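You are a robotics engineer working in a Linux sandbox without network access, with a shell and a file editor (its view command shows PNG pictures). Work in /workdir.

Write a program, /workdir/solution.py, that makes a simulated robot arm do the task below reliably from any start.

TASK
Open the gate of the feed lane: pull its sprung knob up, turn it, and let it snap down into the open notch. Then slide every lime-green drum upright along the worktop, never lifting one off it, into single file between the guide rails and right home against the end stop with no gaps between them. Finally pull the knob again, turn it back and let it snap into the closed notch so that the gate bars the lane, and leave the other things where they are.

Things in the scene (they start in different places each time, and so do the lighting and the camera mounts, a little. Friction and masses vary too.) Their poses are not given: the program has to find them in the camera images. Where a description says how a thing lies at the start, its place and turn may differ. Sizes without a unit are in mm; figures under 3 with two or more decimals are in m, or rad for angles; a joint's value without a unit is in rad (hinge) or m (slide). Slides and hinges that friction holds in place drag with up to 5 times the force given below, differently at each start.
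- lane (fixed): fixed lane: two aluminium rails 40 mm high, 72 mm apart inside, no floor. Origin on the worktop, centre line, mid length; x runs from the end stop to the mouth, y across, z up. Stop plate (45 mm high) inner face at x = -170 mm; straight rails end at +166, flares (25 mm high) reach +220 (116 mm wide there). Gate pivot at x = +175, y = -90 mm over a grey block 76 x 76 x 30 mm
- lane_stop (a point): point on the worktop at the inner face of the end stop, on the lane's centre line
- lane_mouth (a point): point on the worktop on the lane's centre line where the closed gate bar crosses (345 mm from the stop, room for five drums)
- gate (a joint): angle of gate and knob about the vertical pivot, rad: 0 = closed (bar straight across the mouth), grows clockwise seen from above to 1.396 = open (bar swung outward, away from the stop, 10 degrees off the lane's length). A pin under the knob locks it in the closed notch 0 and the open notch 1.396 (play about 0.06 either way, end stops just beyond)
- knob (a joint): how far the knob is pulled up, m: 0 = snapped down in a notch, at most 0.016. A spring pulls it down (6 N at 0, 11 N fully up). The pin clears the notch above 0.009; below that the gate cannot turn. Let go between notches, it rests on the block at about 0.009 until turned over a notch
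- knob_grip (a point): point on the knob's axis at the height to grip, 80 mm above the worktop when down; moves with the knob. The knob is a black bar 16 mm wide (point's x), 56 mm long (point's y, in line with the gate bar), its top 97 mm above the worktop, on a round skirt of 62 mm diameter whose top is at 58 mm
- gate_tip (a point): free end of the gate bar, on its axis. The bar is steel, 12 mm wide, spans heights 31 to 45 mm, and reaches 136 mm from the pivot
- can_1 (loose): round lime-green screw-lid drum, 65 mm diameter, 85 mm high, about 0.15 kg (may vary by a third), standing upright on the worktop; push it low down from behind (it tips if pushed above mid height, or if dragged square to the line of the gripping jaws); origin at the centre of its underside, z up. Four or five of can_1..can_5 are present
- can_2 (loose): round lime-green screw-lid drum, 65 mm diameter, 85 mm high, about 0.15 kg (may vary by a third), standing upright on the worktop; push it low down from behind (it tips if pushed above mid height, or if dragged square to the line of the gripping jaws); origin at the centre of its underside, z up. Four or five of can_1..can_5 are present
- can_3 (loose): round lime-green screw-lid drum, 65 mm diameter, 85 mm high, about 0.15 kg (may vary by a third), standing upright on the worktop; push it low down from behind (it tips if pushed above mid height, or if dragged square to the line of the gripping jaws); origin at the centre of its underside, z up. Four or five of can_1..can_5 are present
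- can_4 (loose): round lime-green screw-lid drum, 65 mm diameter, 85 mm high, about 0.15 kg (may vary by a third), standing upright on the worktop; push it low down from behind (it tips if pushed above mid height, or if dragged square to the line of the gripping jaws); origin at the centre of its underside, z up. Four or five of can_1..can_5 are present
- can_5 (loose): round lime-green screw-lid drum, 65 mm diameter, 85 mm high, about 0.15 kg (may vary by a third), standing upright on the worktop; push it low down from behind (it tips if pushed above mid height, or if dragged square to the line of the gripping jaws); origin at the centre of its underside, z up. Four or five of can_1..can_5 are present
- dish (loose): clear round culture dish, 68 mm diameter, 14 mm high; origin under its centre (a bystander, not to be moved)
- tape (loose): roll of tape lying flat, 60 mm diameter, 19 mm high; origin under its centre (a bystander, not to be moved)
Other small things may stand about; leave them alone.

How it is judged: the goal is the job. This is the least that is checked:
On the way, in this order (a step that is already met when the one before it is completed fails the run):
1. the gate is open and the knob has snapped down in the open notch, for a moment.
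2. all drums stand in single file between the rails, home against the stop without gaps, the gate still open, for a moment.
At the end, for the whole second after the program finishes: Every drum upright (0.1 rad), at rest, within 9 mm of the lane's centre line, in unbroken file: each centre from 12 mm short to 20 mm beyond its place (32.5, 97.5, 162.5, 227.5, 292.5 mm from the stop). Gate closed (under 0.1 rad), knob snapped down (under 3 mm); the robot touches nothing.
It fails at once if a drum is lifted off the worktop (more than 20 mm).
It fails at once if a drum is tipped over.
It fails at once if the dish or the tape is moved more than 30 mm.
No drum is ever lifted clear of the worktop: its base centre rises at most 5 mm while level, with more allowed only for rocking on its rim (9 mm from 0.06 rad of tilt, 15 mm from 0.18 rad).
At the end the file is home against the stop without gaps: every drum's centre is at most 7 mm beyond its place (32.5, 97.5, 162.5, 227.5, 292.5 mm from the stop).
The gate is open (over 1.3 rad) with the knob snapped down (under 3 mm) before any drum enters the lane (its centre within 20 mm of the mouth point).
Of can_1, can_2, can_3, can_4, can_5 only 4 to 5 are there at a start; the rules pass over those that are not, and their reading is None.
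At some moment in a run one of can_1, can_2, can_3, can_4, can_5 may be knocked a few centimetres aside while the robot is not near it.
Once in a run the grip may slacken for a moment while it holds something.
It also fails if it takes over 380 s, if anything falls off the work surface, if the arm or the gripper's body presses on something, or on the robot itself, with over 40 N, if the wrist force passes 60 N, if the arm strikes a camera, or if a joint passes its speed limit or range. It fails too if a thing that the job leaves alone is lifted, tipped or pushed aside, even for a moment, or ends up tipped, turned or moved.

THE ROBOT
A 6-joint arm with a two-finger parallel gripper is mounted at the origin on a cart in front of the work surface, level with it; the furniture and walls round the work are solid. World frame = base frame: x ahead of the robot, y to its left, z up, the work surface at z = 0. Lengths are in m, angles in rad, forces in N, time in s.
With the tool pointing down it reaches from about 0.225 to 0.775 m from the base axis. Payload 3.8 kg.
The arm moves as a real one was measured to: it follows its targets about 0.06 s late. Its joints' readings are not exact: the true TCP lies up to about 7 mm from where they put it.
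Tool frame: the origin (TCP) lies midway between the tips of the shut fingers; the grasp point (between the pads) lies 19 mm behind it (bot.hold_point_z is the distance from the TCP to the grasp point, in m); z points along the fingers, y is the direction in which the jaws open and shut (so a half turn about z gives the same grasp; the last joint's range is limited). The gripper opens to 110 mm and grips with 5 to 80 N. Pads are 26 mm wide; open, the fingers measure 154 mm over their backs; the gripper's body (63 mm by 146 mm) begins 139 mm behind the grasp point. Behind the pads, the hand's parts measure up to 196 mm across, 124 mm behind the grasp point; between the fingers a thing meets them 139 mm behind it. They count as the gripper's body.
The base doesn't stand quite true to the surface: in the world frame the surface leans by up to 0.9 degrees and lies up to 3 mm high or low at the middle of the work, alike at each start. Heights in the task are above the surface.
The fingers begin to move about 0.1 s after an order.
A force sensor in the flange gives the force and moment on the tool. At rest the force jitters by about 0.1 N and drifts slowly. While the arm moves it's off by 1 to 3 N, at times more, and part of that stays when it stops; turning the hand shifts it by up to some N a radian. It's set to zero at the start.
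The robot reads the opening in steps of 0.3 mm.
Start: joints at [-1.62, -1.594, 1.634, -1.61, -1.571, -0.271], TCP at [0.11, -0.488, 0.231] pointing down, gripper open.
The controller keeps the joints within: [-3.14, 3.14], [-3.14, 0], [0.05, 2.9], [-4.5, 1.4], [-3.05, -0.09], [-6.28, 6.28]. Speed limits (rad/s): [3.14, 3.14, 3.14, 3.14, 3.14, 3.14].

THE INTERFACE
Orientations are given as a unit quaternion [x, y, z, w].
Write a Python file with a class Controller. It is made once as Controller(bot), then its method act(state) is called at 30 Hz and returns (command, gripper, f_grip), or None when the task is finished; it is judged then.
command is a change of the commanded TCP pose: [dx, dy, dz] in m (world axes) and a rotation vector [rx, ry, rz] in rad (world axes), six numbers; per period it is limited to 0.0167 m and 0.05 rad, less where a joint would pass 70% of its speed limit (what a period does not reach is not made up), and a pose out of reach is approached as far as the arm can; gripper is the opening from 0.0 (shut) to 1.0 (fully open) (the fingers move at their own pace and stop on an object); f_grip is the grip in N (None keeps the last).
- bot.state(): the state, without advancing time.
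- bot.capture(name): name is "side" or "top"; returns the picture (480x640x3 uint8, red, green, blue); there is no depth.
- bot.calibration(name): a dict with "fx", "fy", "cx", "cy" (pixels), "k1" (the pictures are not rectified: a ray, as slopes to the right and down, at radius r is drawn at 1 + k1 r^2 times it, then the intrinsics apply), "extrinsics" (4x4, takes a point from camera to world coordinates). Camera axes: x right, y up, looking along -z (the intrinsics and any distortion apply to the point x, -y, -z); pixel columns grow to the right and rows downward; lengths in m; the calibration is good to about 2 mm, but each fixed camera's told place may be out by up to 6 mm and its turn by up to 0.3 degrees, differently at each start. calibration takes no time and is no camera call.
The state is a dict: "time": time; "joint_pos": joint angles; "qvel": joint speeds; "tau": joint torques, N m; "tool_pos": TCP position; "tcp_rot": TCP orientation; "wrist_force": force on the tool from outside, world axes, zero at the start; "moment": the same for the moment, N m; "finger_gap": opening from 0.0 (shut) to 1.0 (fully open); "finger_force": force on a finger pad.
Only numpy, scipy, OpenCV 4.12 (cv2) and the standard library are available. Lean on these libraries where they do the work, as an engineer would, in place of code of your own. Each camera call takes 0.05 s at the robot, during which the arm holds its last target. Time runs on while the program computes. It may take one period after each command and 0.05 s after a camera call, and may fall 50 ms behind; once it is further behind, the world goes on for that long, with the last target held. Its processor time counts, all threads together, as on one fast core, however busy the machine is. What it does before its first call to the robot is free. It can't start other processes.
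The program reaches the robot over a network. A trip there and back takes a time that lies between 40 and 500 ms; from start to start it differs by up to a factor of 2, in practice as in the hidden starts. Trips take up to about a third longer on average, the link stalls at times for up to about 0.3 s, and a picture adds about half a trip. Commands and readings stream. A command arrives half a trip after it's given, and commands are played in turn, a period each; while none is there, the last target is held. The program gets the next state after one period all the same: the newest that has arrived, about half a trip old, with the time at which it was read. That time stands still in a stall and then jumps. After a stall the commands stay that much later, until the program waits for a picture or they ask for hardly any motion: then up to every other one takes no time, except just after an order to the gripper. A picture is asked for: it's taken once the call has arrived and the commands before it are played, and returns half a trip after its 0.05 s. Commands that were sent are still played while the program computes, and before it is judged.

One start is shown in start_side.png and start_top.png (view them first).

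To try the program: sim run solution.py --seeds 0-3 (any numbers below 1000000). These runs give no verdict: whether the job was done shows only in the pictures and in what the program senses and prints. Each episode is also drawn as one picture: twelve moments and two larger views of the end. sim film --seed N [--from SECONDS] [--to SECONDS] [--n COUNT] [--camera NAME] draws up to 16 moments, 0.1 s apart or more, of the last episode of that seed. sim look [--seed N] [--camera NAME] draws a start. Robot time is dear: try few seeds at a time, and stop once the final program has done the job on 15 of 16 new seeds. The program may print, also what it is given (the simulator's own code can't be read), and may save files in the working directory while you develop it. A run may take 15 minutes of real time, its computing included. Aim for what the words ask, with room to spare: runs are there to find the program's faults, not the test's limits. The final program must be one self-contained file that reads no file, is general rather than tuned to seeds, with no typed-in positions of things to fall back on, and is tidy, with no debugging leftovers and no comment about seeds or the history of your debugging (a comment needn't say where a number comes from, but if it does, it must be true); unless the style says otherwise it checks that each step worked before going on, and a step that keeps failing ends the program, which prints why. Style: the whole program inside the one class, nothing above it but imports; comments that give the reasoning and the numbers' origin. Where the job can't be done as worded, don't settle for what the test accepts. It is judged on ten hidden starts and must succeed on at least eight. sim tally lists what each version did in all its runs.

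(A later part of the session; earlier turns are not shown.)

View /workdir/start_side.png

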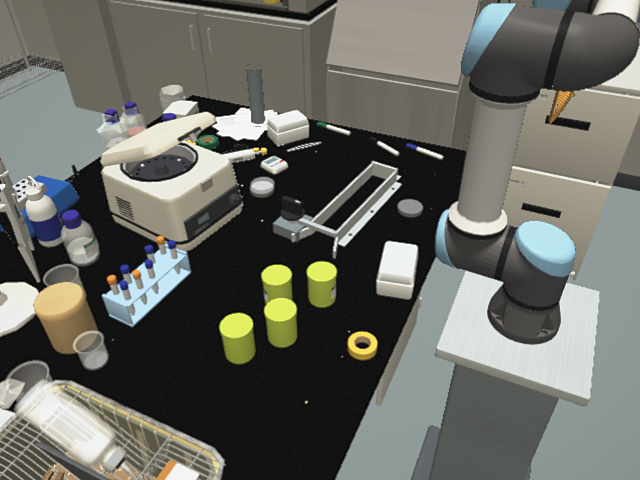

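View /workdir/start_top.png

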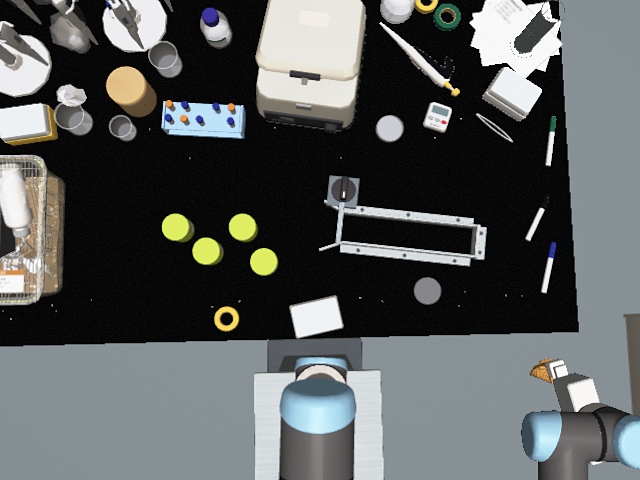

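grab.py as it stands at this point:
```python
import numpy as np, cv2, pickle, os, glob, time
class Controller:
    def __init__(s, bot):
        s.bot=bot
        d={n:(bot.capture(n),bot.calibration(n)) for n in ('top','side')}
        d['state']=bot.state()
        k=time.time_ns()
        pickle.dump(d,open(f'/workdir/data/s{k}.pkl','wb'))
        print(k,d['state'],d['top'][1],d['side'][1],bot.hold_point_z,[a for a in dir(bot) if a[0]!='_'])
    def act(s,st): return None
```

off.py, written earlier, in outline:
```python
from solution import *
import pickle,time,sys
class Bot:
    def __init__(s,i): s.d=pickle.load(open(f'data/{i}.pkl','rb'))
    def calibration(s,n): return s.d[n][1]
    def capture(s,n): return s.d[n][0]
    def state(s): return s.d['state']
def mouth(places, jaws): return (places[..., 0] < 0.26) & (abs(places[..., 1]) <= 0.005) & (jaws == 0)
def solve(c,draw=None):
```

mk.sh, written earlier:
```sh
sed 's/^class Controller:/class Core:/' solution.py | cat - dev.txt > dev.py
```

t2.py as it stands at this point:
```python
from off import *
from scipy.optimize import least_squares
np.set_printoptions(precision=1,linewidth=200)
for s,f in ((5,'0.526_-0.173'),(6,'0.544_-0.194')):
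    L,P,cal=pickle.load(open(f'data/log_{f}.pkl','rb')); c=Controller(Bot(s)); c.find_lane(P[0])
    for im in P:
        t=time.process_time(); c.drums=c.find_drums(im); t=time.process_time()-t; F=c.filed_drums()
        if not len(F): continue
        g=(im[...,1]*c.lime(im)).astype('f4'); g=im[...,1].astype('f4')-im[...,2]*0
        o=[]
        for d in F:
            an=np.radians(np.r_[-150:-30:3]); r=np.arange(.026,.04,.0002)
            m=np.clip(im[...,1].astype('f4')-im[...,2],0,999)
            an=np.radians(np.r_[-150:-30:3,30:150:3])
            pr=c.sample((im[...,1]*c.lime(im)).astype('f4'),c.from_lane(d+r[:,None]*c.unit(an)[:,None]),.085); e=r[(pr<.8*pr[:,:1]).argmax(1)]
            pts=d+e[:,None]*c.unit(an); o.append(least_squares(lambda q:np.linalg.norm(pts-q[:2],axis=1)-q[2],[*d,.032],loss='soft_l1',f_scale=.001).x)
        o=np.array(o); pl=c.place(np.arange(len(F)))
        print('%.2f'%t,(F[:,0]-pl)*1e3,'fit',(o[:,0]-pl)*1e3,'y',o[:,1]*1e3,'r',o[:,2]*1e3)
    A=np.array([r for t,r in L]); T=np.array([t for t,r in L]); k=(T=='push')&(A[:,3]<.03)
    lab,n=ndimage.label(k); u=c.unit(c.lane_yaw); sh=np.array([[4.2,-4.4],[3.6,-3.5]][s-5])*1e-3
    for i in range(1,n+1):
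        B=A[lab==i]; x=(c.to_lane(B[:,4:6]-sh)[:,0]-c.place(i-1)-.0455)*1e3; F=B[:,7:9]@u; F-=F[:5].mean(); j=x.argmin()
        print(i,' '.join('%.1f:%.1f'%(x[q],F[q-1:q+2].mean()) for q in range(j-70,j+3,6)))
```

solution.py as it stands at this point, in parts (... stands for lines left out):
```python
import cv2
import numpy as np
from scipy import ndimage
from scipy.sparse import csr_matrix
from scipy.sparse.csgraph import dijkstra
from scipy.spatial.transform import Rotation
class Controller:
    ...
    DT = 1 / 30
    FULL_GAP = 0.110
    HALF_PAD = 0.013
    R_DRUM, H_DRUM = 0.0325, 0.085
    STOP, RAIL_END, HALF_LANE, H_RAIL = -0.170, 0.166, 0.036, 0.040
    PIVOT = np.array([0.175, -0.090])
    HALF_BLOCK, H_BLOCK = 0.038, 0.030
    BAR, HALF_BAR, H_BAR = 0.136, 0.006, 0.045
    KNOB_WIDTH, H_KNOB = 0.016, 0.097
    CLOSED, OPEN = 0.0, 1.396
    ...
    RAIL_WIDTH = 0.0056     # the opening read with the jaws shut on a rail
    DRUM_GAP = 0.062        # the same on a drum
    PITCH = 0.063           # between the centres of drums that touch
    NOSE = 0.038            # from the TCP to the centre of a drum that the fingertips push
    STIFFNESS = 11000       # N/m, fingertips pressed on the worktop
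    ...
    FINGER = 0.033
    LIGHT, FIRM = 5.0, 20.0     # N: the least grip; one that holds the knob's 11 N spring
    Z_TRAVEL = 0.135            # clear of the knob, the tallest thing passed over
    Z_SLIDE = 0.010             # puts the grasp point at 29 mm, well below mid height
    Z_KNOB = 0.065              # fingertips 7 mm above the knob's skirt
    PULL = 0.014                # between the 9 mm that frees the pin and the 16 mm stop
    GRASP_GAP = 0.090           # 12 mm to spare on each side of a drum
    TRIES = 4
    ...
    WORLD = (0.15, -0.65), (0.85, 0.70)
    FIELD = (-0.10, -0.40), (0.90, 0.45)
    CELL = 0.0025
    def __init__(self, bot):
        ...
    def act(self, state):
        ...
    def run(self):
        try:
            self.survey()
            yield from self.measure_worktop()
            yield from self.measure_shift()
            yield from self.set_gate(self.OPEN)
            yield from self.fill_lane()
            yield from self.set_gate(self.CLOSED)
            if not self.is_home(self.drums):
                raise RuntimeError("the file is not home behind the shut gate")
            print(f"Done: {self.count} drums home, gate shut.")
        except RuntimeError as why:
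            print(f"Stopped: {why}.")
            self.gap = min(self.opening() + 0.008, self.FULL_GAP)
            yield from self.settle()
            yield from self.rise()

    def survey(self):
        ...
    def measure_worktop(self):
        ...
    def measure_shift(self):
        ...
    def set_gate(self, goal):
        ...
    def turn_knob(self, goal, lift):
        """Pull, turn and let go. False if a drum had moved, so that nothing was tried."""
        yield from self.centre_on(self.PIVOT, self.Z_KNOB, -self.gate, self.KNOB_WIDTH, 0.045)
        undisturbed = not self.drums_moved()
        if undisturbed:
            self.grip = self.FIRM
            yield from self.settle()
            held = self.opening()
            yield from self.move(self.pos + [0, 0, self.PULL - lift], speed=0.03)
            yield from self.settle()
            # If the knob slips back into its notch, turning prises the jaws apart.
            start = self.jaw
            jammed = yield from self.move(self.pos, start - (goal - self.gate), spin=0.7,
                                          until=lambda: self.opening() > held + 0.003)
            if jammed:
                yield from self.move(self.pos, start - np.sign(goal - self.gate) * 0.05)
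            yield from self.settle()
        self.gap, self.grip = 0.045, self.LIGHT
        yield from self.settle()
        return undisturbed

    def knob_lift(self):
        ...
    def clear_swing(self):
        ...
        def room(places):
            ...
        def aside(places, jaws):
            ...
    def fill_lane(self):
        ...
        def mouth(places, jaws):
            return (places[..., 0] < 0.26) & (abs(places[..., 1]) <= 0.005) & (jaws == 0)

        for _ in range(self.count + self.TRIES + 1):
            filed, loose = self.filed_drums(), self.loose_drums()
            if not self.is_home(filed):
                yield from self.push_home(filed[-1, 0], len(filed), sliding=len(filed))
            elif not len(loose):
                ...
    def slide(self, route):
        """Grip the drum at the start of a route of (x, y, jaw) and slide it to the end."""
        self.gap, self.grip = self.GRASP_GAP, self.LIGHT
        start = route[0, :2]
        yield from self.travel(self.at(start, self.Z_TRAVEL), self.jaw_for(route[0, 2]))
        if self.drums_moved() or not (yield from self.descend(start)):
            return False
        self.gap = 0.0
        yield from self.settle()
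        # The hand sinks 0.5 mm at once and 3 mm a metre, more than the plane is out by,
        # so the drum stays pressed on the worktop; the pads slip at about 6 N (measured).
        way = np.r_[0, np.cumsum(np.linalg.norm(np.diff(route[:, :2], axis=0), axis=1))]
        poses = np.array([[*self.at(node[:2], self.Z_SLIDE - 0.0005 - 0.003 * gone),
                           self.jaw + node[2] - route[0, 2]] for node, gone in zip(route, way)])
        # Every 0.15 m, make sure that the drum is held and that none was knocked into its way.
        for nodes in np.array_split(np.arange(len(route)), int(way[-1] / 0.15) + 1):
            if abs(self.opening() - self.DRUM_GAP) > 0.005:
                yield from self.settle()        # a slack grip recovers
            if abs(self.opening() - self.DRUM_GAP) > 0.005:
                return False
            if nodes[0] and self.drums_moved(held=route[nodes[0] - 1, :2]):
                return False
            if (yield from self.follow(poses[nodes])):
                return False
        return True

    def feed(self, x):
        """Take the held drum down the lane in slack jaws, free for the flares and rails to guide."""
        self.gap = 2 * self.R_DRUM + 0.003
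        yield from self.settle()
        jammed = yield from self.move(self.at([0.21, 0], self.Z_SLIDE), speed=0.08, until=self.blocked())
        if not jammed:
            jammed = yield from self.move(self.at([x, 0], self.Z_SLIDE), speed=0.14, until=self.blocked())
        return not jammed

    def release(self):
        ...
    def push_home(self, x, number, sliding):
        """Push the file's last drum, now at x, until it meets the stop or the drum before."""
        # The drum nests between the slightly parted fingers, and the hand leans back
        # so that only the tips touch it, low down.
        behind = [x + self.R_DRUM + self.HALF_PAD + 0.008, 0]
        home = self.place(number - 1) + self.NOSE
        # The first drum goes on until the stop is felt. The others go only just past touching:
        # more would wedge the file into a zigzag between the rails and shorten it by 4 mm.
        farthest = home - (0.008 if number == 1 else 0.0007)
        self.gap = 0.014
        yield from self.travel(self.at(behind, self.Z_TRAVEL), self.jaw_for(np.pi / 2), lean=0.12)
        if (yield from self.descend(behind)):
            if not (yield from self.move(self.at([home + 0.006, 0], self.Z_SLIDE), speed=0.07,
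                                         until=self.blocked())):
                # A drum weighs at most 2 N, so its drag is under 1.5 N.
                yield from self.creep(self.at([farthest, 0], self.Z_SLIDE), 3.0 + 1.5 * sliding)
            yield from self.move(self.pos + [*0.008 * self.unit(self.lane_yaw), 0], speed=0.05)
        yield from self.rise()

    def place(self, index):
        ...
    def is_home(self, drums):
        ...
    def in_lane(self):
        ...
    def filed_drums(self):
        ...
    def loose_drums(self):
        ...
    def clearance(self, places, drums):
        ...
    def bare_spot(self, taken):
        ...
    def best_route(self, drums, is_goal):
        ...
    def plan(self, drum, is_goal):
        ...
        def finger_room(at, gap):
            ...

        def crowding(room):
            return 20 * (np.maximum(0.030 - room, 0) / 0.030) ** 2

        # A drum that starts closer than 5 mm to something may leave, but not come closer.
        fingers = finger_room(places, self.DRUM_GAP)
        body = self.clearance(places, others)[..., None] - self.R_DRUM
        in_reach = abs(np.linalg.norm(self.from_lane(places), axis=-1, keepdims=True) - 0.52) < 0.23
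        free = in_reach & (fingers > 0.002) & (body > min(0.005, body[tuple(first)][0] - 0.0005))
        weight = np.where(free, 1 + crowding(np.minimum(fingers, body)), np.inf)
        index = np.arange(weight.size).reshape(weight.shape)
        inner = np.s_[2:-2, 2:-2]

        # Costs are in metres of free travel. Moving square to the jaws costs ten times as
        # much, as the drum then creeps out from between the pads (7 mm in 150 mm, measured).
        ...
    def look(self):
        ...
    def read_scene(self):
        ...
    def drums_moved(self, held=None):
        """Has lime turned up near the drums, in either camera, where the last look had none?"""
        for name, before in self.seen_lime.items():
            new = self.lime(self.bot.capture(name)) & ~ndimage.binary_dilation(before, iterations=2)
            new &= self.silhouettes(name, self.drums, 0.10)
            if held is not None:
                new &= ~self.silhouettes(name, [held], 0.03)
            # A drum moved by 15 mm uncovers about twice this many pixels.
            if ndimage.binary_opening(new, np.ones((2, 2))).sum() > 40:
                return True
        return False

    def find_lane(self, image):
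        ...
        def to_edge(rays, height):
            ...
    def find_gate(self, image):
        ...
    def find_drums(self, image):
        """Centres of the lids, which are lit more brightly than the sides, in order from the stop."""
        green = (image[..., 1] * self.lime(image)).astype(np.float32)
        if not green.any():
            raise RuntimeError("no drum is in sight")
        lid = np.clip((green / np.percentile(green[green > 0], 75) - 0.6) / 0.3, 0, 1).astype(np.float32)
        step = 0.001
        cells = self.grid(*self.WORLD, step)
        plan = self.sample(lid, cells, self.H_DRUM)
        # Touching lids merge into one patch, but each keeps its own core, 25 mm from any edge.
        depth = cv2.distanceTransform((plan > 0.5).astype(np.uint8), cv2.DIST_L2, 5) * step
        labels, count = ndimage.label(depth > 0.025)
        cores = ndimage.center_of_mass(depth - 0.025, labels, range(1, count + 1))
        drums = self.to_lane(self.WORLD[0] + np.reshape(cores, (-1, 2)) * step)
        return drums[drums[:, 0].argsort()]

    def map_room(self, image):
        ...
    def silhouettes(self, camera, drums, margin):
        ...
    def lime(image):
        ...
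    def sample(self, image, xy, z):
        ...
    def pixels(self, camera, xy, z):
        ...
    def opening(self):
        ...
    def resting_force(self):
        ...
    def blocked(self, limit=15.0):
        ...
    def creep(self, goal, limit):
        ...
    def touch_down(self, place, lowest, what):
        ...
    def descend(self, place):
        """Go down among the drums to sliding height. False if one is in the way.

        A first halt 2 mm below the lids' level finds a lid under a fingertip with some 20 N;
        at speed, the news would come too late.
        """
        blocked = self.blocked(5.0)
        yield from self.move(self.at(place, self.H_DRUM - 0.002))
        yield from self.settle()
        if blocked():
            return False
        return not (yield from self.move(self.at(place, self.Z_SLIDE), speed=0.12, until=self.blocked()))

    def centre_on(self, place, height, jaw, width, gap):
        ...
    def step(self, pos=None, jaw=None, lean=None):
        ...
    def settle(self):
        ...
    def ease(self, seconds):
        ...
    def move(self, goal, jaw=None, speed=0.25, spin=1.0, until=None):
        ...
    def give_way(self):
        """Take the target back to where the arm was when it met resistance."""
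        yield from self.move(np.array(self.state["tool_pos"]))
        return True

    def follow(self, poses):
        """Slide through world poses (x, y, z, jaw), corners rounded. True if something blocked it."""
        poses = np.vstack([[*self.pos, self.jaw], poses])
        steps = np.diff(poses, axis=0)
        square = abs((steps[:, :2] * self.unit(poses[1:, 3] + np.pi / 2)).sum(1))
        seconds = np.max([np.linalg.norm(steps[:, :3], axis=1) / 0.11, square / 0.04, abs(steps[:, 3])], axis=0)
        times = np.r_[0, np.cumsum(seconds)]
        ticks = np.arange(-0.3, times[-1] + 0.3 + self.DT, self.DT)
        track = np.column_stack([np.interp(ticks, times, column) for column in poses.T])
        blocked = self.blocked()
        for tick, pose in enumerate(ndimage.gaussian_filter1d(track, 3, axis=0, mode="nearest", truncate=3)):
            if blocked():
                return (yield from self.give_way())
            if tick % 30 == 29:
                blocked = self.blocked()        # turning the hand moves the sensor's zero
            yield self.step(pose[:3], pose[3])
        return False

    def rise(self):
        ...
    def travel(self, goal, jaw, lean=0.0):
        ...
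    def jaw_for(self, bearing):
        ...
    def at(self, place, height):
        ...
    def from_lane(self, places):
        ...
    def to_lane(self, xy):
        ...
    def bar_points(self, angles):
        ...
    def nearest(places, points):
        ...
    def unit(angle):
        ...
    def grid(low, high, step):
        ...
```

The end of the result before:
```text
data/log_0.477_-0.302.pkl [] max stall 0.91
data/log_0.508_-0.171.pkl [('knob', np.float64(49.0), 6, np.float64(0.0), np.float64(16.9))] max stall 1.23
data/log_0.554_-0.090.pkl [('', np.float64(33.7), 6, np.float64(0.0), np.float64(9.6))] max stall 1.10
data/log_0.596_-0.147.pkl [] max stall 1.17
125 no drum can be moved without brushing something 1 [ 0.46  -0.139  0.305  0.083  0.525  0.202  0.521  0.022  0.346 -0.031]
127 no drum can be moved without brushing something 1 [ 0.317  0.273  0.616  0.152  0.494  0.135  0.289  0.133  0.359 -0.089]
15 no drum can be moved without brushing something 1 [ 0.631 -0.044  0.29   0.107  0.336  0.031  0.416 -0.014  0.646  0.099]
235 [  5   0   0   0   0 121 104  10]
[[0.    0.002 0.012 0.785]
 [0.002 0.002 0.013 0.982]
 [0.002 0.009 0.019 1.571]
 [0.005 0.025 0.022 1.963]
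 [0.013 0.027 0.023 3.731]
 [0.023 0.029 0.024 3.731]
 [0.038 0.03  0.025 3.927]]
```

```bash
cd /workdir; python3 - <<'E'
t=open('solution.py').read()
a="""        in_reach = abs(np.linalg.norm(self.from_lane(places), axis=-1, keepdims=True) - 0.52) < 0.23
"""
assert a in t
t=t.replace(a,"""        radius = np.linalg.norm(self.from_lane(places), axis=-1, keepdims=True)
        in_reach = (radius > 0.225) & (radius < 0.775)
""")
open('solution.py','w').write(t)
E
sh mk.sh; cat > inj.txt <<'E'

Dev=Controller
class Controller(Dev):
    n=0; used=(); left=0; k=0
    def act(s,st):
        r=super().act(st)
        if r is None: return r
        s.k=s.k+1 if s.grip==s.FIRM else 0
        s.n+=s.tag=='follow'
        opening=s.gate<.7 if hasattr(s,'gate') else True
        for name,hit in (('pull',opening and s.k==42),('turn',not opening and s.k==95),('slide',s.n==45),('slide2',s.n==330)):
            if hit and name not in s.used:
                s.used+=(name,); s.left=14; s.g=st['finger_gap']+.03; s.p('INJECT',name,s.jaw)
        if s.left: s.left-=1; return r[0],s.g,r[2]
        return r
E
cat dev.py inj.txt > dev2.py; rm -f data/log*; sim run dev2.py --seeds 4; sim run dev2.py --seeds 7
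```

```text
seed 4: ran (277.07 s, 2.76 s of it while the program computed)
  peaks (forces smoothed over 0.04 s; joint_speed as a share of its limit): {'wrist_N': 16.83, 'joint_speed': 0.38}
  printed:
      0.0 look gate -0.00 file [] y [] loose 5 
     32.0 centre [ 9.7 -1.5]
     39.8 centre [-1.1 -7.8]
     43.6 centre [0. 0.]
     45.4 INJECT pull 1.427277300176013
     45.8 !! give way knob [ 4.7 -2.1 -0.4] 0.01831176470588235
     47.3   knob ff min 0.0 gap max 14.9
     51.5 lift 0.1
     55.3 look gate 0.03 file [] y [] loose 5 
     61.4 centre [0. 0.]
     67.6   knob ff min 20.0 gap max 14.9
     71.8 lift 0.3
     75.8 look gate 1.38 file [] y [] loose 5 
     85.4 INJECT slide 1.027568988464024
     88.3   slide True [433.1 -61.1] Fz [-0.8 -0.4  0.5  1.9] gap [61.4 64.8] ffmin 0.0
     93.1   feed dF [3.3 3.3 3.3]
    102.7   creep push 6.7 left 7.2 give 0.97
    106.1 look gate 1.38 file [1.5] y [-0.6] loose 4 
    120.0   slide True [ 363.4 -118.7] Fz [1.1 2.2 2.7 3.6] gap [61.4 61.4] ffmin 5.0
    124.0   feed dF [3.8 3.9 3.1]
    133.6   creep push None left 0.0 give 0.19
    137.1 look gate 1.38 file [ 1.6 -0.3] y [-0.4 -0.4] loose 3 
    147.1 INJECT slide2 -1.1066150198196685
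    151.6   slide True [526.  43.] Fz [-0.4  0.1  1.1  3.7] gap [61.1 64.5] ffmin 0.0
    155.0   feed dF [2.9 3.  2.4]
    164.5   creep push None left 0.0 give 0.31
    168.2 look gate 1.38 file [ 0.7 -2.  -4.9] y [-1.2 -2.8  0.9] loose 2 
    184.6   slide True [620.5 109. ] Fz [1.8 3.6 4.2 5.6] gap [61.7 62. ] ffmin 5.0
    187.1   feed dF [2.5 3.2 3.6]
    196.7   creep push None left 0.0 give 0.39
    200.6 look gate 1.38 file [ 0.4 -2.4 -5.4 -7.4] y [-0.9 -2.7  1.5  0.2] loose 1 
    218.2   slide True [639.2 215.7] Fz [2.  4.6 5.1 6.2] gap [61.4 61.7] ffmin 4.9
    220.2   feed dF [3.  2.7 2.3]
    230.1   creep push None left 0.0 give 0.48
    234.2 look gate 1.38 file [ 0.3 -2.6 -5.5 -7.4 -8.4] y [-1.  -2.8  1.6 -0.  -0.1] loose 0 
    240.3 centre [0. 0.]
    244.0 INJECT turn 0.74638881768559
    244.4 !! give way knob [ 2.  -0.5 -0.7] 0.018030045248868778
    247.0   knob ff min 0.0 gap max 16.1
    251.2 lift 0.2
    255.0 look gate 1.34 file [ 0.3 -2.6 -5.5 -7.4 -8.4] y [-1.  -2.8  1.7 -0.  -0.2] loose 0 
    261.1 centre [0. 0.]
    267.2   knob ff min 20.0 gap max 14.9
    271.3 lift 0.3
    275.1 look gate 0.01 file [ 0.3 -2.7 -5.5 -7.4 -8.4] y [-1.  -2.9  1.6 -0.  -0.2] loose 0 
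    Done: 5 drums home, gate shut.
    275.1 lane 0.500_-0.236 lag 0.20 shift [ 8.6 -9.2] plane [-1.  13.9  2.7]
seed 4 drawn, picture: /workdir/pics/film_23_4.png
1 run
seed 7: ran (260.37 s, 2.67 s of it while the program computed)
  peaks (forces smoothed over 0.04 s; joint_speed as a share of its limit): {'wrist_N': 17.12, 'joint_speed': 0.38}
  printed:
      0.0 look gate -0.00 file [] y [] loose 4 
     34.5 centre [ 3.8 -0.3]
     42.0 centre [-0.3 -4. ]
     46.0 centre [0. 0.]
     46.0 !! drums moved None
     51.0 look gate -0.00 file [] y [] loose 4 MOVED [353.9 144.1] by 54
     57.5 centre [0. 0.]
     59.4 INJECT pull 1.4851963407950057
     59.8 !! give way knob [-3.4  1.5 -0.1] 0.018030045248868778
     61.5   knob ff min 0.0 gap max 14.9
     66.2 lift 0.0
     70.2 look gate 0.01 file [] y [] loose 4 
     76.6 centre [0. 0.]
     82.9   knob ff min 19.9 gap max 14.9
     87.7 lift 0.0
     91.7 look gate 1.37 file [] y [] loose 4 
    101.3 INJECT slide 1.4746075370769893
    102.5   slide True [374.  -22.5] Fz [0.4 1.1 2.  3.1] gap [61.7 65.1] ffmin 0.2
    107.3   feed dF [3.4 4.  3.1]
    117.3   creep push 6.1 left 6.9 give 1.02
    120.9 look gate 1.37 file [0.2] y [-2.6] loose 3 
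    134.1   slide True [527.9   2.3] Fz [1.7 2.8 3.5 5. ] gap [62. 62.] ffmin 5.0
    138.3   feed dF [2.8 4.9 3.7]
    148.2   creep push 5.1 left 0.0 give 0.81
    151.9 look gate 1.37 file [ 0.4 -2. ] y [-3.7  0.3] loose 2 
    164.6 INJECT slide2 -1.6613963127947873
    164.7   slide True [354. 144.] Fz [2.8 4.  4.4 5.8] gap [61.4 61.7] ffmin 4.9
    168.0   feed dF [2.4 3.2 2.5]
    177.9   creep push None left 0.0 give 0.39
    181.9 look gate 1.37 file [ 0.5 -2.8 -4.5] y [ 1.1  4.2 -1.8] loose 1 
    197.5   slide True [562.1 105.9] Fz [1.9 5.2 5.7 8.2] gap [61.7 61.7] ffmin 5.0
    200.1   feed dF [3.2 3.9 3.7]
    210.1   creep push None left 0.0 give 0.52
    214.1 look gate 1.37 file [ 0.3 -2.8 -4.8 -6.5] y [ 1.1  4.3 -4.3  0.1] loose 0 
    221.2 centre [0.4 0. ]
    224.8 INJECT turn 0.7976963407950052
    225.2 !! give way knob [-2.4  1.1 -0.8] 0.018030045248868778
    227.9   knob ff min 0.4 gap max 16.9
    232.4 lift 0.2
    236.4 look gate 1.32 file [ 0.4 -2.8 -4.8 -6.5] y [ 1.   4.3 -4.3  0.1] loose 0 
    243.5 centre [0.4 0.1]
    249.7   knob ff min 20.0 gap max 14.9
    254.3 lift 0.0
    258.3 look gate 0.01 file [ 0.5 -2.8 -4.8 -6.5] y [ 1.1  4.2 -4.3  0.1] loose 0 
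    Done: 4 drums home, gate shut.
    258.3 lane 0.530_-0.212 lag 0.20 shift [ 3.5 -4.3] plane [-0.3 13.9  2.4]
seed 7 drawn, picture: /workdir/pics/film_24_7.png
1 run
```

```bash
cd /workdir; sed -i 's/^        print(k.*//' grab.py; sim run grab.py --seeds 100-123 | tail -1; cd data; i=8; for f in s1*.pkl; do mv $f $i.pkl; i=$((i+1)); done; cd ..
cat > t5.py <<'E'
from off import *
np.set_printoptions(precision=3,linewidth=220)
for i in range(32):
    c=Controller(Bot(i)); c.survey(); im=c.bot.capture('top'); hsv=cv2.cvtColor(im,cv2.COLOR_RGB2HSV)
    lid=np.zeros((480,640),np.uint8); lid2=lid.copy()
    for d in c.drums:
        cv2.fillConvexPoly(lid,c.pixels('top',c.from_lane(d+.026*c.unit(np.linspace(0,6.3,20))),.085).round().astype('i4'),1)
        cv2.fillConvexPoly(lid2,c.pixels('top',c.from_lane(d+.038*c.unit(np.linspace(0,6.3,20))),.085).round().astype('i4'),1)
    lid=lid>0; side=c.silhouettes('top',c.drums,0)&(lid2==0)&c.lime(im); g=im[...,1]
    cells=c.grid((0.25,-.1),(.7,.1),.005); bare=c.clearance(cells,c.drums)>.04; tb=c.sample(im.max(2),c.from_lane(cells),0)[bare]
    S=[]
    for k in range(3): S.append(c.bare_spot(S))
    area=abs(np.linalg.det(np.array(S[1:])-S[0]))/2
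    n=c.count; kx=c.from_lane(c.PIVOT); R=solve(c); s=stats(c,R)
    print(i,n,'gate %.3f'%c.gate,'knob',kx,'yaw %.2f'%c.lane_yaw,'hue',hsv[lid][:,0].min(),hsv[lid][:,0].max(),'sat',hsv[lid][:,1].min(),'lid',g[lid].min(),g[lid].max(),'side %.2f'%(np.percentile(g[side],95)/np.median(g[lid])),'table',int(np.percentile(tb,99)),'area %.3f'%area,'moves',len(R),'clr',s[:,3:].min(0))
E
python3 t5.py
```

```text
24 run
0 5 gate 0.000 knob [ 0.595 -0.144] yaw 1.40 hue 31 32 sat 142 lid 229 248 side 0.49 table 13 area 0.058 moves 5 clr [0.026 0.023]
1 5 gate -0.005 knob [0.617 0.097] yaw 1.72 hue 31 33 sat 141 lid 242 249 side 0.50 table 14 area 0.063 moves 5 clr [0.026 0.021]
2 5 gate -0.005 knob [0.71  0.014] yaw 1.43 hue 31 32 sat 142 lid 236 249 side 0.38 table 15 area 0.029 moves 5 clr [0.024 0.022]
3 5 gate 0.000 knob [0.593 0.007] yaw 1.60 hue 31 32 sat 139 lid 237 250 side 0.44 table 14 area 0.086 moves 5 clr [0.021 0.022]
4 5 gate -0.005 knob [ 0.615 -0.076] yaw 1.42 hue 33 33 sat 147 lid 236 240 side 0.42 table 13 area 0.052 moves 5 clr [0.024 0.022]
5 5 gate -0.005 knob [ 0.629 -0.005] yaw 1.49 hue 33 33 sat 147 lid 237 242 side 0.40 table 13 area 0.063 moves 7 clr [0.026 0.021]
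6 4 gate -0.005 knob [ 0.641 -0.023] yaw 1.53 hue 33 33 sat 146 lid 234 239 side 0.44 table 31 area 0.080 moves 4 clr [0.026 0.022]
7 4 gate -0.005 knob [ 0.636 -0.046] yaw 1.48 hue 32 33 sat 147 lid 236 239 side 0.40 table 13 area 0.084 moves 4 clr [0.026 0.022]
8 5 gate -0.005 knob [ 0.593 -0.003] yaw 1.69 hue 32 33 sat 147 lid 236 239 side 0.40 table 13 area 0.078 moves 6 clr [0.027 0.022]
9 5 gate 0.005 knob [0.688 0.002] yaw 1.60 hue 32 33 sat 146 lid 238 242 side 0.46 table 13 area 0.043 moves 6 clr [0.017 0.021]
10 4 gate -0.005 knob [0.608 0.02 ] yaw 1.41 hue 33 34 sat 145 lid 234 238 side 0.41 table 38 area 0.060 moves 5 clr [0.025 0.022]
11 4 gate 0.000 knob [ 0.621 -0.095] yaw 1.50 hue 31 32 sat 139 lid 228 250 side 0.47 table 27 area 0.057 moves 4 clr [0.028 0.024]
12 5 gate -0.005 knob [ 0.588 -0.02 ] yaw 1.57 hue 32 33 sat 147 lid 235 239 side 0.39 table 13 area 0.093 moves 6 clr [0.026 0.019]
13 4 gate -0.005 knob [0.678 0.086] yaw 1.44 hue 32 32 sat 145 lid 231 246 side 0.50 table 14 area 0.021 moves 5 clr [0.028 0.023]
14 5 gate -0.005 knob [ 0.599 -0.054] yaw 1.56 hue 33 33 sat 147 lid 237 241 side 0.67 table 13 area 0.076 moves 6 clr [0.021 0.02 ]
15 4 gate -0.005 knob [0.703 0.058] yaw 1.65 hue 32 33 sat 147 lid 237 241 side 0.44 table 13 area 0.064 moves 4 clr [0.027 0.022]
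16 5 gate 0.000 knob [0.646 0.009] yaw 1.52 hue 32 33 sat 147 lid 232 242 side 0.40 table 13 area 0.079 moves 6 clr [0.025 0.02 ]
17 5 gate 0.000 knob [ 0.643 -0.033] yaw 1.51 hue 32 33 sat 147 lid 236 239 side 0.43 table 13 area 0.082 moves 5 clr [0.028 0.023]
18 5 gate 0.000 knob [ 0.528 -0.1  ] yaw 1.57 hue 31 32 sat 141 lid 220 251 side 0.43 table 14 area 0.080 moves 5 clr [0.025 0.023]
19 5 gate 0.000 knob [ 0.629 -0.024] yaw 1.62 hue 31 33 sat 144 lid 228 247 side 0.69 table 14 area 0.089 moves 6 clr [0.028 0.024]
20 5 gate -0.005 knob [ 0.603 -0.094] yaw 1.41 hue 32 33 sat 147 lid 235 239 side 0.50 table 13 area 0.088 moves 5 clr [0.025 0.022]
21 4 gate -0.005 knob [ 0.612 -0.072] yaw 1.60 hue 32 33 sat 148 lid 232 236 side 0.42 table 24 area 0.053 moves 4 clr [0.027 0.024]
22 5 gate -0.005 knob [0.695 0.01 ] yaw 1.64 hue 33 33 sat 147 lid 236 240 side 0.43 table 13 area 0.035 moves 6 clr [0.027 0.023]
23 4 gate -0.005 knob [0.625 0.068] yaw 1.68 hue 32 33 sat 147 lid 224 240 side 0.41 table 46 area 0.055 moves 4 clr [0.025 0.021]
24 4 gate -0.005 knob [ 0.603 -0.029] yaw 1.72 hue 33 33 sat 148 lid 233 237 side 0.43 table 28 area 0.069 moves 4 clr [0.026 0.023]
25 4 gate -0.005 knob [ 0.563 -0.086] yaw 1.52 hue 31 33 sat 141 lid 230 249 side 0.72 table 15 area 0.092 moves 4 clr [0.026 0.022]
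26 4 gate -0.005 knob [ 0.625 -0.055] yaw 1.45 hue 32 33 sat 147 lid 230 239 side 0.41 table 32 area 0.068 moves 5 clr [0.029 0.023]
27 4 gate -0.005 knob [ 0.603 -0.004] yaw 1.47 hue 32 33 sat 147 lid 237 240 side 0.44 table 13 area 0.093 moves 4 clr [0.028 0.025]
28 5 gate 0.000 knob [ 0.661 -0.005] yaw 1.62 hue 32 33 sat 148 lid 236 239 side 0.40 table 13 area 0.075 moves 7 clr [0.028 0.025]
29 5 gate 0.000 knob [0.631 0.03 ] yaw 1.59 hue 32 33 sat 146 lid 224 242 side 0.48 table 33 area 0.050 moves 6 clr [0.029 0.021]
30 4 gate -0.005 knob [0.679 0.007] yaw 1.47 hue 33 33 sat 142 lid 230 235 side 0.43 table 43 area 0.031 moves 5 clr [0.021 0.015]
31 4 gate 0.000 knob [ 0.693 -0.045] yaw 1.46 hue 31 32 sat 137 lid 230 254 side 0.49 table 15 area 0.044 moves 5 clr [0.026 0.022]
```

```bash
cd /workdir; python3 - <<'E'
t=open('solution.py').read()
def rep(a,b):
    global t
    assert t.count(a)==1,a
    t=t.replace(a,b)
rep("""        lid = np.clip((green / np.percentile(green[green > 0], 75) - 0.6) / 0.3, 0, 1).astype(np.float32)
""","""        # Most lime pixels are lids; the sides reach about 0.7 of their brightness (measured).
        lid = green / np.float32(np.percentile(green[green > 0], 75))
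""")
rep("""        cells = self.grid(*self.WORLD, step)
        plan = self.sample(lid, cells, self.H_DRUM)
""","""        plan = self.sample(lid, self.grid(*self.WORLD, step), self.H_DRUM) > 0.8
""")
rep("(plan > 0.5).astype(np.uint8)","plan.astype(np.uint8)")
rep("""            print(f"Done: {self.count} drums home, gate shut.")""","""            centres = ", ".join(f"{(x - self.STOP) * 1000:.1f}" for x in self.drums[:, 0])
            print(f"Done: gate shut, drums {centres} mm from the stop and within "
                  f"{abs(self.drums[:, 1]).max() * 1000:.1f} mm of the centre line.")""")
rep("""            if jammed:
                yield from self.move(self.pos, start""","""            if jammed:
                print("The knob slipped or jammed: letting go to try again.")
                yield from self.move(self.pos, start""")
rep("""            if abs(self.opening() - self.DRUM_GAP) > 0.005:
                return False
""","""            if abs(self.opening() - self.DRUM_GAP) > 0.005:
                print("The jaws do not hold the drum: looking again.")
                return False
""")
rep("""        if blocked():
            return False
        return not""","""        if blocked():
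            print("A fingertip met a lid: looking again.")
            return False
        return not""")
rep("""            # A drum moved by 15 mm uncovers about twice this many pixels.
            if ndimage.binary_opening(new, np.ones((2, 2))).sum() > 40:
""","""            # A drum moved by 15 mm would give about 100 such pixels.
            if ndimage.binary_opening(new, np.ones((2, 2))).sum() > 40:
                print("A drum has moved: looking again.")
""")
rep("""met resistance.\"\"\"
""","""met resistance.\"\"\"
        print("Something resists: giving way.")
""")
rep("""            if not self.is_home(filed):
""","""            if not self.is_home(filed):
                print("The file has a gap: pushing again.")
""")
rep("and shorten it by 4 mm.","and leave it too short.")
rep("""        if (yield from self.descend(behind)):
            if not""","""        if (yield from self.descend(behind)):
            if not""")
rep("""self.descend(start)):""","""self.descend(start)):""")
rep('''    def feed(self, x):
        """Take the held drum down the lane in slack jaws, free for the flares and rails to guide."""''','''    def feed(self, x):
        """Take the held drum down the lane to x in slack jaws, for the flares and rails to guide."""''')
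rep("""        """+'''"""Grip the drum at the start of a route of (x, y, jaw) and slide it to the end."""''',"""        """+'''"""Grip the drum at the start of a route of (x, y, jaw) and slide it along. True if it arrived."""''')
rep('''"""Push the file's last drum, now at x, until it meets the stop or the drum before."""''','''"""Push the last of `number` drums from x to its place; `sliding` of them may have to move."""''')
open('solution.py','w').write(t)
E
python3 -m pyflakes solution.py; awk 'length>112' solution.py; python3 t2.py 2>/dev/null | head -0; python3 - <<'E'
from off import *
for s,f in ((4,'0.500_-0.236'),(7,'0.530_-0.212')):
    L,P,cal=pickle.load(open(f'data/log_{f}.pkl','rb')); c=Controller(Bot(s)); c.find_lane(P[0]); d=c.find_drums(P[-1]); print((d-[c.STOP,0])*1e3)
    df=cv2.absdiff(P[0],P[-1]).max(2); cv2.imwrite(f'd{s}.png',np.clip(df*3.,0,255))
cv2.imwrite('m.png',np.hstack([cv2.imread('d4.png'),cv2.imread('d7.png')]))
print([len((lambda c:(c.survey(),c.drums)[1])(Controller(Bot(i)))) for i in range(32)])
E
sed -n 60,260p solution.py
```

View /workdir/m.png

```text
[[ 32.952  -1.036]
 [ 94.936  -2.53 ]
 [157.001   1.668]
 [219.918   0.378]
 [284.074  -0.001]]
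[[ 33.314   1.168]
 [ 94.759   4.554]
 [157.611  -4.087]
 [220.95    0.43 ]]
[5, 5, 5, 5, 5, 5, 4, 4, 5, 5, 4, 4, 5, 4, 5, 4, 5, 5, 5, 5, 5, 4, 5, 4, 4, 4, 4, 4, 5, 5, 4, 4]
    def __init__(self, bot):
        self.bot = bot
        self.cal = {name: bot.calibration(name) for name in ("top", "side")}
        self.state = bot.state()
        self.pos = np.array(self.state["tool_pos"], float)      # commanded, world frame
        self.rot = Rotation.from_quat(self.state["tcp_rot"])
        jaw_line = self.rot.apply([0, 1, 0])
        self.jaw, self.lean = np.arctan2(jaw_line[1], jaw_line[0]), 0.0
        self.gap, self.grip = self.FULL_GAP, self.LIGHT
        self.park = self.pos.copy()     # the start pose hides nothing from the cameras
        self.shift = np.zeros(2)        # arm's coordinates less the top camera's
        self.plane = np.zeros(3)        # worktop height = plane . (x, y, 1), arm's coordinates
        self.lane_xy, self.lane_yaw = np.zeros(2), 0.0
        self.script = self.run()

    def act(self, state):
        self.state = state
        return next(self.script, None)

    # ------------------------------------------------------------------ the job

    def run(self):
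        try:
            self.survey()
            yield from self.measure_worktop()
            yield from self.measure_shift()
            yield from self.set_gate(self.OPEN)
            yield from self.fill_lane()
            yield from self.set_gate(self.CLOSED)
            if not self.is_home(self.drums):
                raise RuntimeError("the file is not home behind the shut gate")
            centres = ", ".join(f"{(x - self.STOP) * 1000:.1f}" for x in self.drums[:, 0])
            print(f"Done: gate shut, drums {centres} mm from the stop and within "
                  f"{abs(self.drums[:, 1]).max() * 1000:.1f} mm of the centre line.")
        except RuntimeError as why:
            print(f"Stopped: {why}.")
            self.gap = min(self.opening() + 0.008, self.FULL_GAP)
            yield from self.settle()
            yield from self.rise()

    def survey(self):
        """First look: the lane, the number of drums, and the delay of the link."""
        before = self.bot.state()["time"]
        image = self.bot.capture("top")
        # A picture takes a trip and a half, which covers a command's way there and back.
        self.lag = np.clip(self.bot.state()["time"] - before, 0.2, 0.9)
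        self.find_lane(image)
        self.read_scene()
        self.count = len(self.drums)
        if self.count not in (4, 5):
            raise RuntimeError(f"{self.count} drums seen, four or five expected")

    def measure_worktop(self):
        """Touch three bare spots, far apart, and fit the worktop's plane."""
        touched = []
        for _ in range(3 + self.TRIES):
            spot = self.bare_spot([place for place, _ in touched])
            self.gap = 0.0
            yield from self.travel(self.at(spot, self.Z_TRAVEL), self.jaw)
            if self.drums_moved():
                yield from self.look()
                continue
            # The height is unsure by 3 mm, the arm's 7 mm and up to 8 mm for the lean.
            yield from self.move(self.at(spot, 0.018), speed=0.15)
            touched.append((spot, (yield from self.touch_down(spot, -0.018, "the worktop"))))
            if len(touched) == 3:
                rows = [[*self.at(place, 0)[:2], 1] for place, _ in touched]
                self.plane = np.linalg.solve(rows, [height for _, height in touched])
                # 0.9 degrees are allowed, and the arm's own error may add as much again.
                if np.hypot(*self.plane[:2]) > np.radians(1.8):
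                    raise RuntimeError("the three touches do not lie on a level worktop")
                return
        raise RuntimeError("no bare spot of the worktop could be reached")

    def measure_shift(self):
        """The rail opposite the knob gives the offset across the lane, the knob that along it."""
        rail = [0.11, self.HALF_LANE + self.RAIL_WIDTH / 2]
        for place, height, jaw, width, gap in (
                (rail, 0.022, np.pi / 2, self.RAIL_WIDTH, 0.066),
                (self.PIVOT, self.Z_KNOB, -self.gate, self.KNOB_WIDTH, 0.080)):
            self.shift += yield from self.centre_on(place, height, jaw, width, gap)
            self.gap = 0.040
            yield from self.settle()

    def set_gate(self, goal):
        """Turn the gate until it is seen at the goal and the knob is felt to be down."""
        lift = 0.0
        for _ in range(self.TRIES):
            yield from self.clear_swing()
            if (yield from self.turn_knob(goal, lift)):
                lift = yield from self.knob_lift()
            yield from self.look()
            # The notch has 0.06 rad of play; the rest is for the camera.
            if abs(self.gate - goal) < 0.08 and lift < 0.003:
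                return
        raise RuntimeError(f"the gate stays at {self.gate:.2f} rad, the knob {lift * 1000:.0f} mm up")

    def turn_knob(self, goal, lift):
        """Pull, turn and let go. False if a drum had moved, so that nothing was tried."""
        yield from self.centre_on(self.PIVOT, self.Z_KNOB, -self.gate, self.KNOB_WIDTH, 0.045)
        undisturbed = not self.drums_moved()
        if undisturbed:
            self.grip = self.FIRM
            yield from self.settle()
            held = self.opening()
            yield from self.move(self.pos + [0, 0, self.PULL - lift], speed=0.03)
            yield from self.settle()
            # If the knob slips back into its notch, turning prises the jaws apart.
            start = self.jaw
            jammed = yield from self.move(self.pos, start - (goal - self.gate), spin=0.7,
                                          until=lambda: self.opening() > held + 0.003)
            if jammed:
                print("The knob slipped or jammed: letting go to try again.")
                yield from self.move(self.pos, start - np.sign(goal - self.gate) * 0.05)
            yield from self.settle()
        self.gap, self.grip = 0.045, self.LIGHT
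        yield from self.settle()
        return undisturbed

    def knob_lift(self):
        """How far the knob stands up, felt on its top: too little for the cameras to tell."""
        yield from self.move(np.r_[self.pos[:2], self.at(self.PIVOT, self.H_KNOB + 0.016)[2]])
        self.gap = 0.0
        top = yield from self.touch_down(self.PIVOT, self.H_KNOB - 0.008, "the knob's top")
        return max(top - self.at(self.PIVOT, self.H_KNOB)[2], 0.0)

    def clear_swing(self):
        """Slide aside any drum that the bar would hit: it strikes at mid height and might tip it."""
        swing = self.bar_points(np.linspace(self.CLOSED, self.OPEN, 30)).reshape(-1, 2)

        def room(places):
            return self.nearest(places, swing) - self.R_DRUM - self.HALF_BAR

        def aside(places, jaws):
            return (room(places) > 0.025) & (places[..., 0] > 0.26)

        for _ in range(2 + self.TRIES):
            loose = self.loose_drums()
            blocking = loose[room(loose) < 0.010]
            if not len(blocking):
                return
            yield from self.slide(self.best_route(blocking, aside))
            yield from self.release()
            yield from self.look()
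        raise RuntimeError("the gate's swing could not be cleared")

    def fill_lane(self):
        """One drum a round, easiest first, with a fresh look before each."""
        def mouth(places, jaws):
            return (places[..., 0] < 0.26) & (abs(places[..., 1]) <= 0.005) & (jaws == 0)

        for _ in range(self.count + self.TRIES + 1):
            filed, loose = self.filed_drums(), self.loose_drums()
            if not self.is_home(filed):
                print("The file has a gap: pushing again.")
                yield from self.push_home(filed[-1, 0], len(filed), sliding=len(filed))
            elif not len(loose):
                return
            else:
                # The leading finger needs room between this drum and the one before.
                short = self.place(len(filed)) + self.FINGER + 0.013
                if (yield from self.slide(self.best_route(loose, mouth))) and (yield from self.feed(short)):
                    yield from self.release()
                    yield from self.push_home(short, len(filed) + 1, sliding=1)
                else:
                    yield from self.release()
            yield from self.look()
        raise RuntimeError("the drums could not all be brought home")

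    def slide(self, route):
        """Grip the drum at the start of a route of (x, y, jaw) and slide it along. True if it arrived."""
        self.gap, self.grip = self.GRASP_GAP, self.LIGHT
        start = route[0, :2]
        yield from self.travel(self.at(start, self.Z_TRAVEL), self.jaw_for(route[0, 2]))
        if self.drums_moved() or not (yield from self.descend(start)):
            return False
        self.gap = 0.0
        yield from self.settle()
        # The hand sinks 0.5 mm at once and 3 mm a metre, more than the plane is out by,
        # so the drum stays pressed on the worktop; the pads slip at about 6 N (measured).
        way = np.r_[0, np.cumsum(np.linalg.norm(np.diff(route[:, :2], axis=0), axis=1))]
        poses = np.array([[*self.at(node[:2], self.Z_SLIDE - 0.0005 - 0.003 * gone),
                           self.jaw + node[2] - route[0, 2]] for node, gone in zip(route, way)])
        # Every 0.15 m, make sure that the drum is held and that none was knocked into its way.
        for nodes in np.array_split(np.arange(len(route)), int(way[-1] / 0.15) + 1):
            if abs(self.opening() - self.DRUM_GAP) > 0.005:
                yield from self.settle()        # a slack grip recovers
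            if abs(self.opening() - self.DRUM_GAP) > 0.005:
                print("The jaws do not hold the drum: looking again.")
                return False
            if nodes[0] and self.drums_moved(held=route[nodes[0] - 1, :2]):
                return False
            if (yield from self.follow(poses[nodes])):
                return False
        return True

    def feed(self, x):
        """Take the held drum down the lane to x in slack jaws, for the flares and rails to guide."""
        self.gap = 2 * self.R_DRUM + 0.003
        yield from self.settle()
        jammed = yield from self.move(self.at([0.21, 0], self.Z_SLIDE), speed=0.08, until=self.blocked())
[ WARN:0@0.669] global loadsave.cpp:1063 imwrite_ Unsupported depth image for selected encoder is fallbacked to CV_8U.
```

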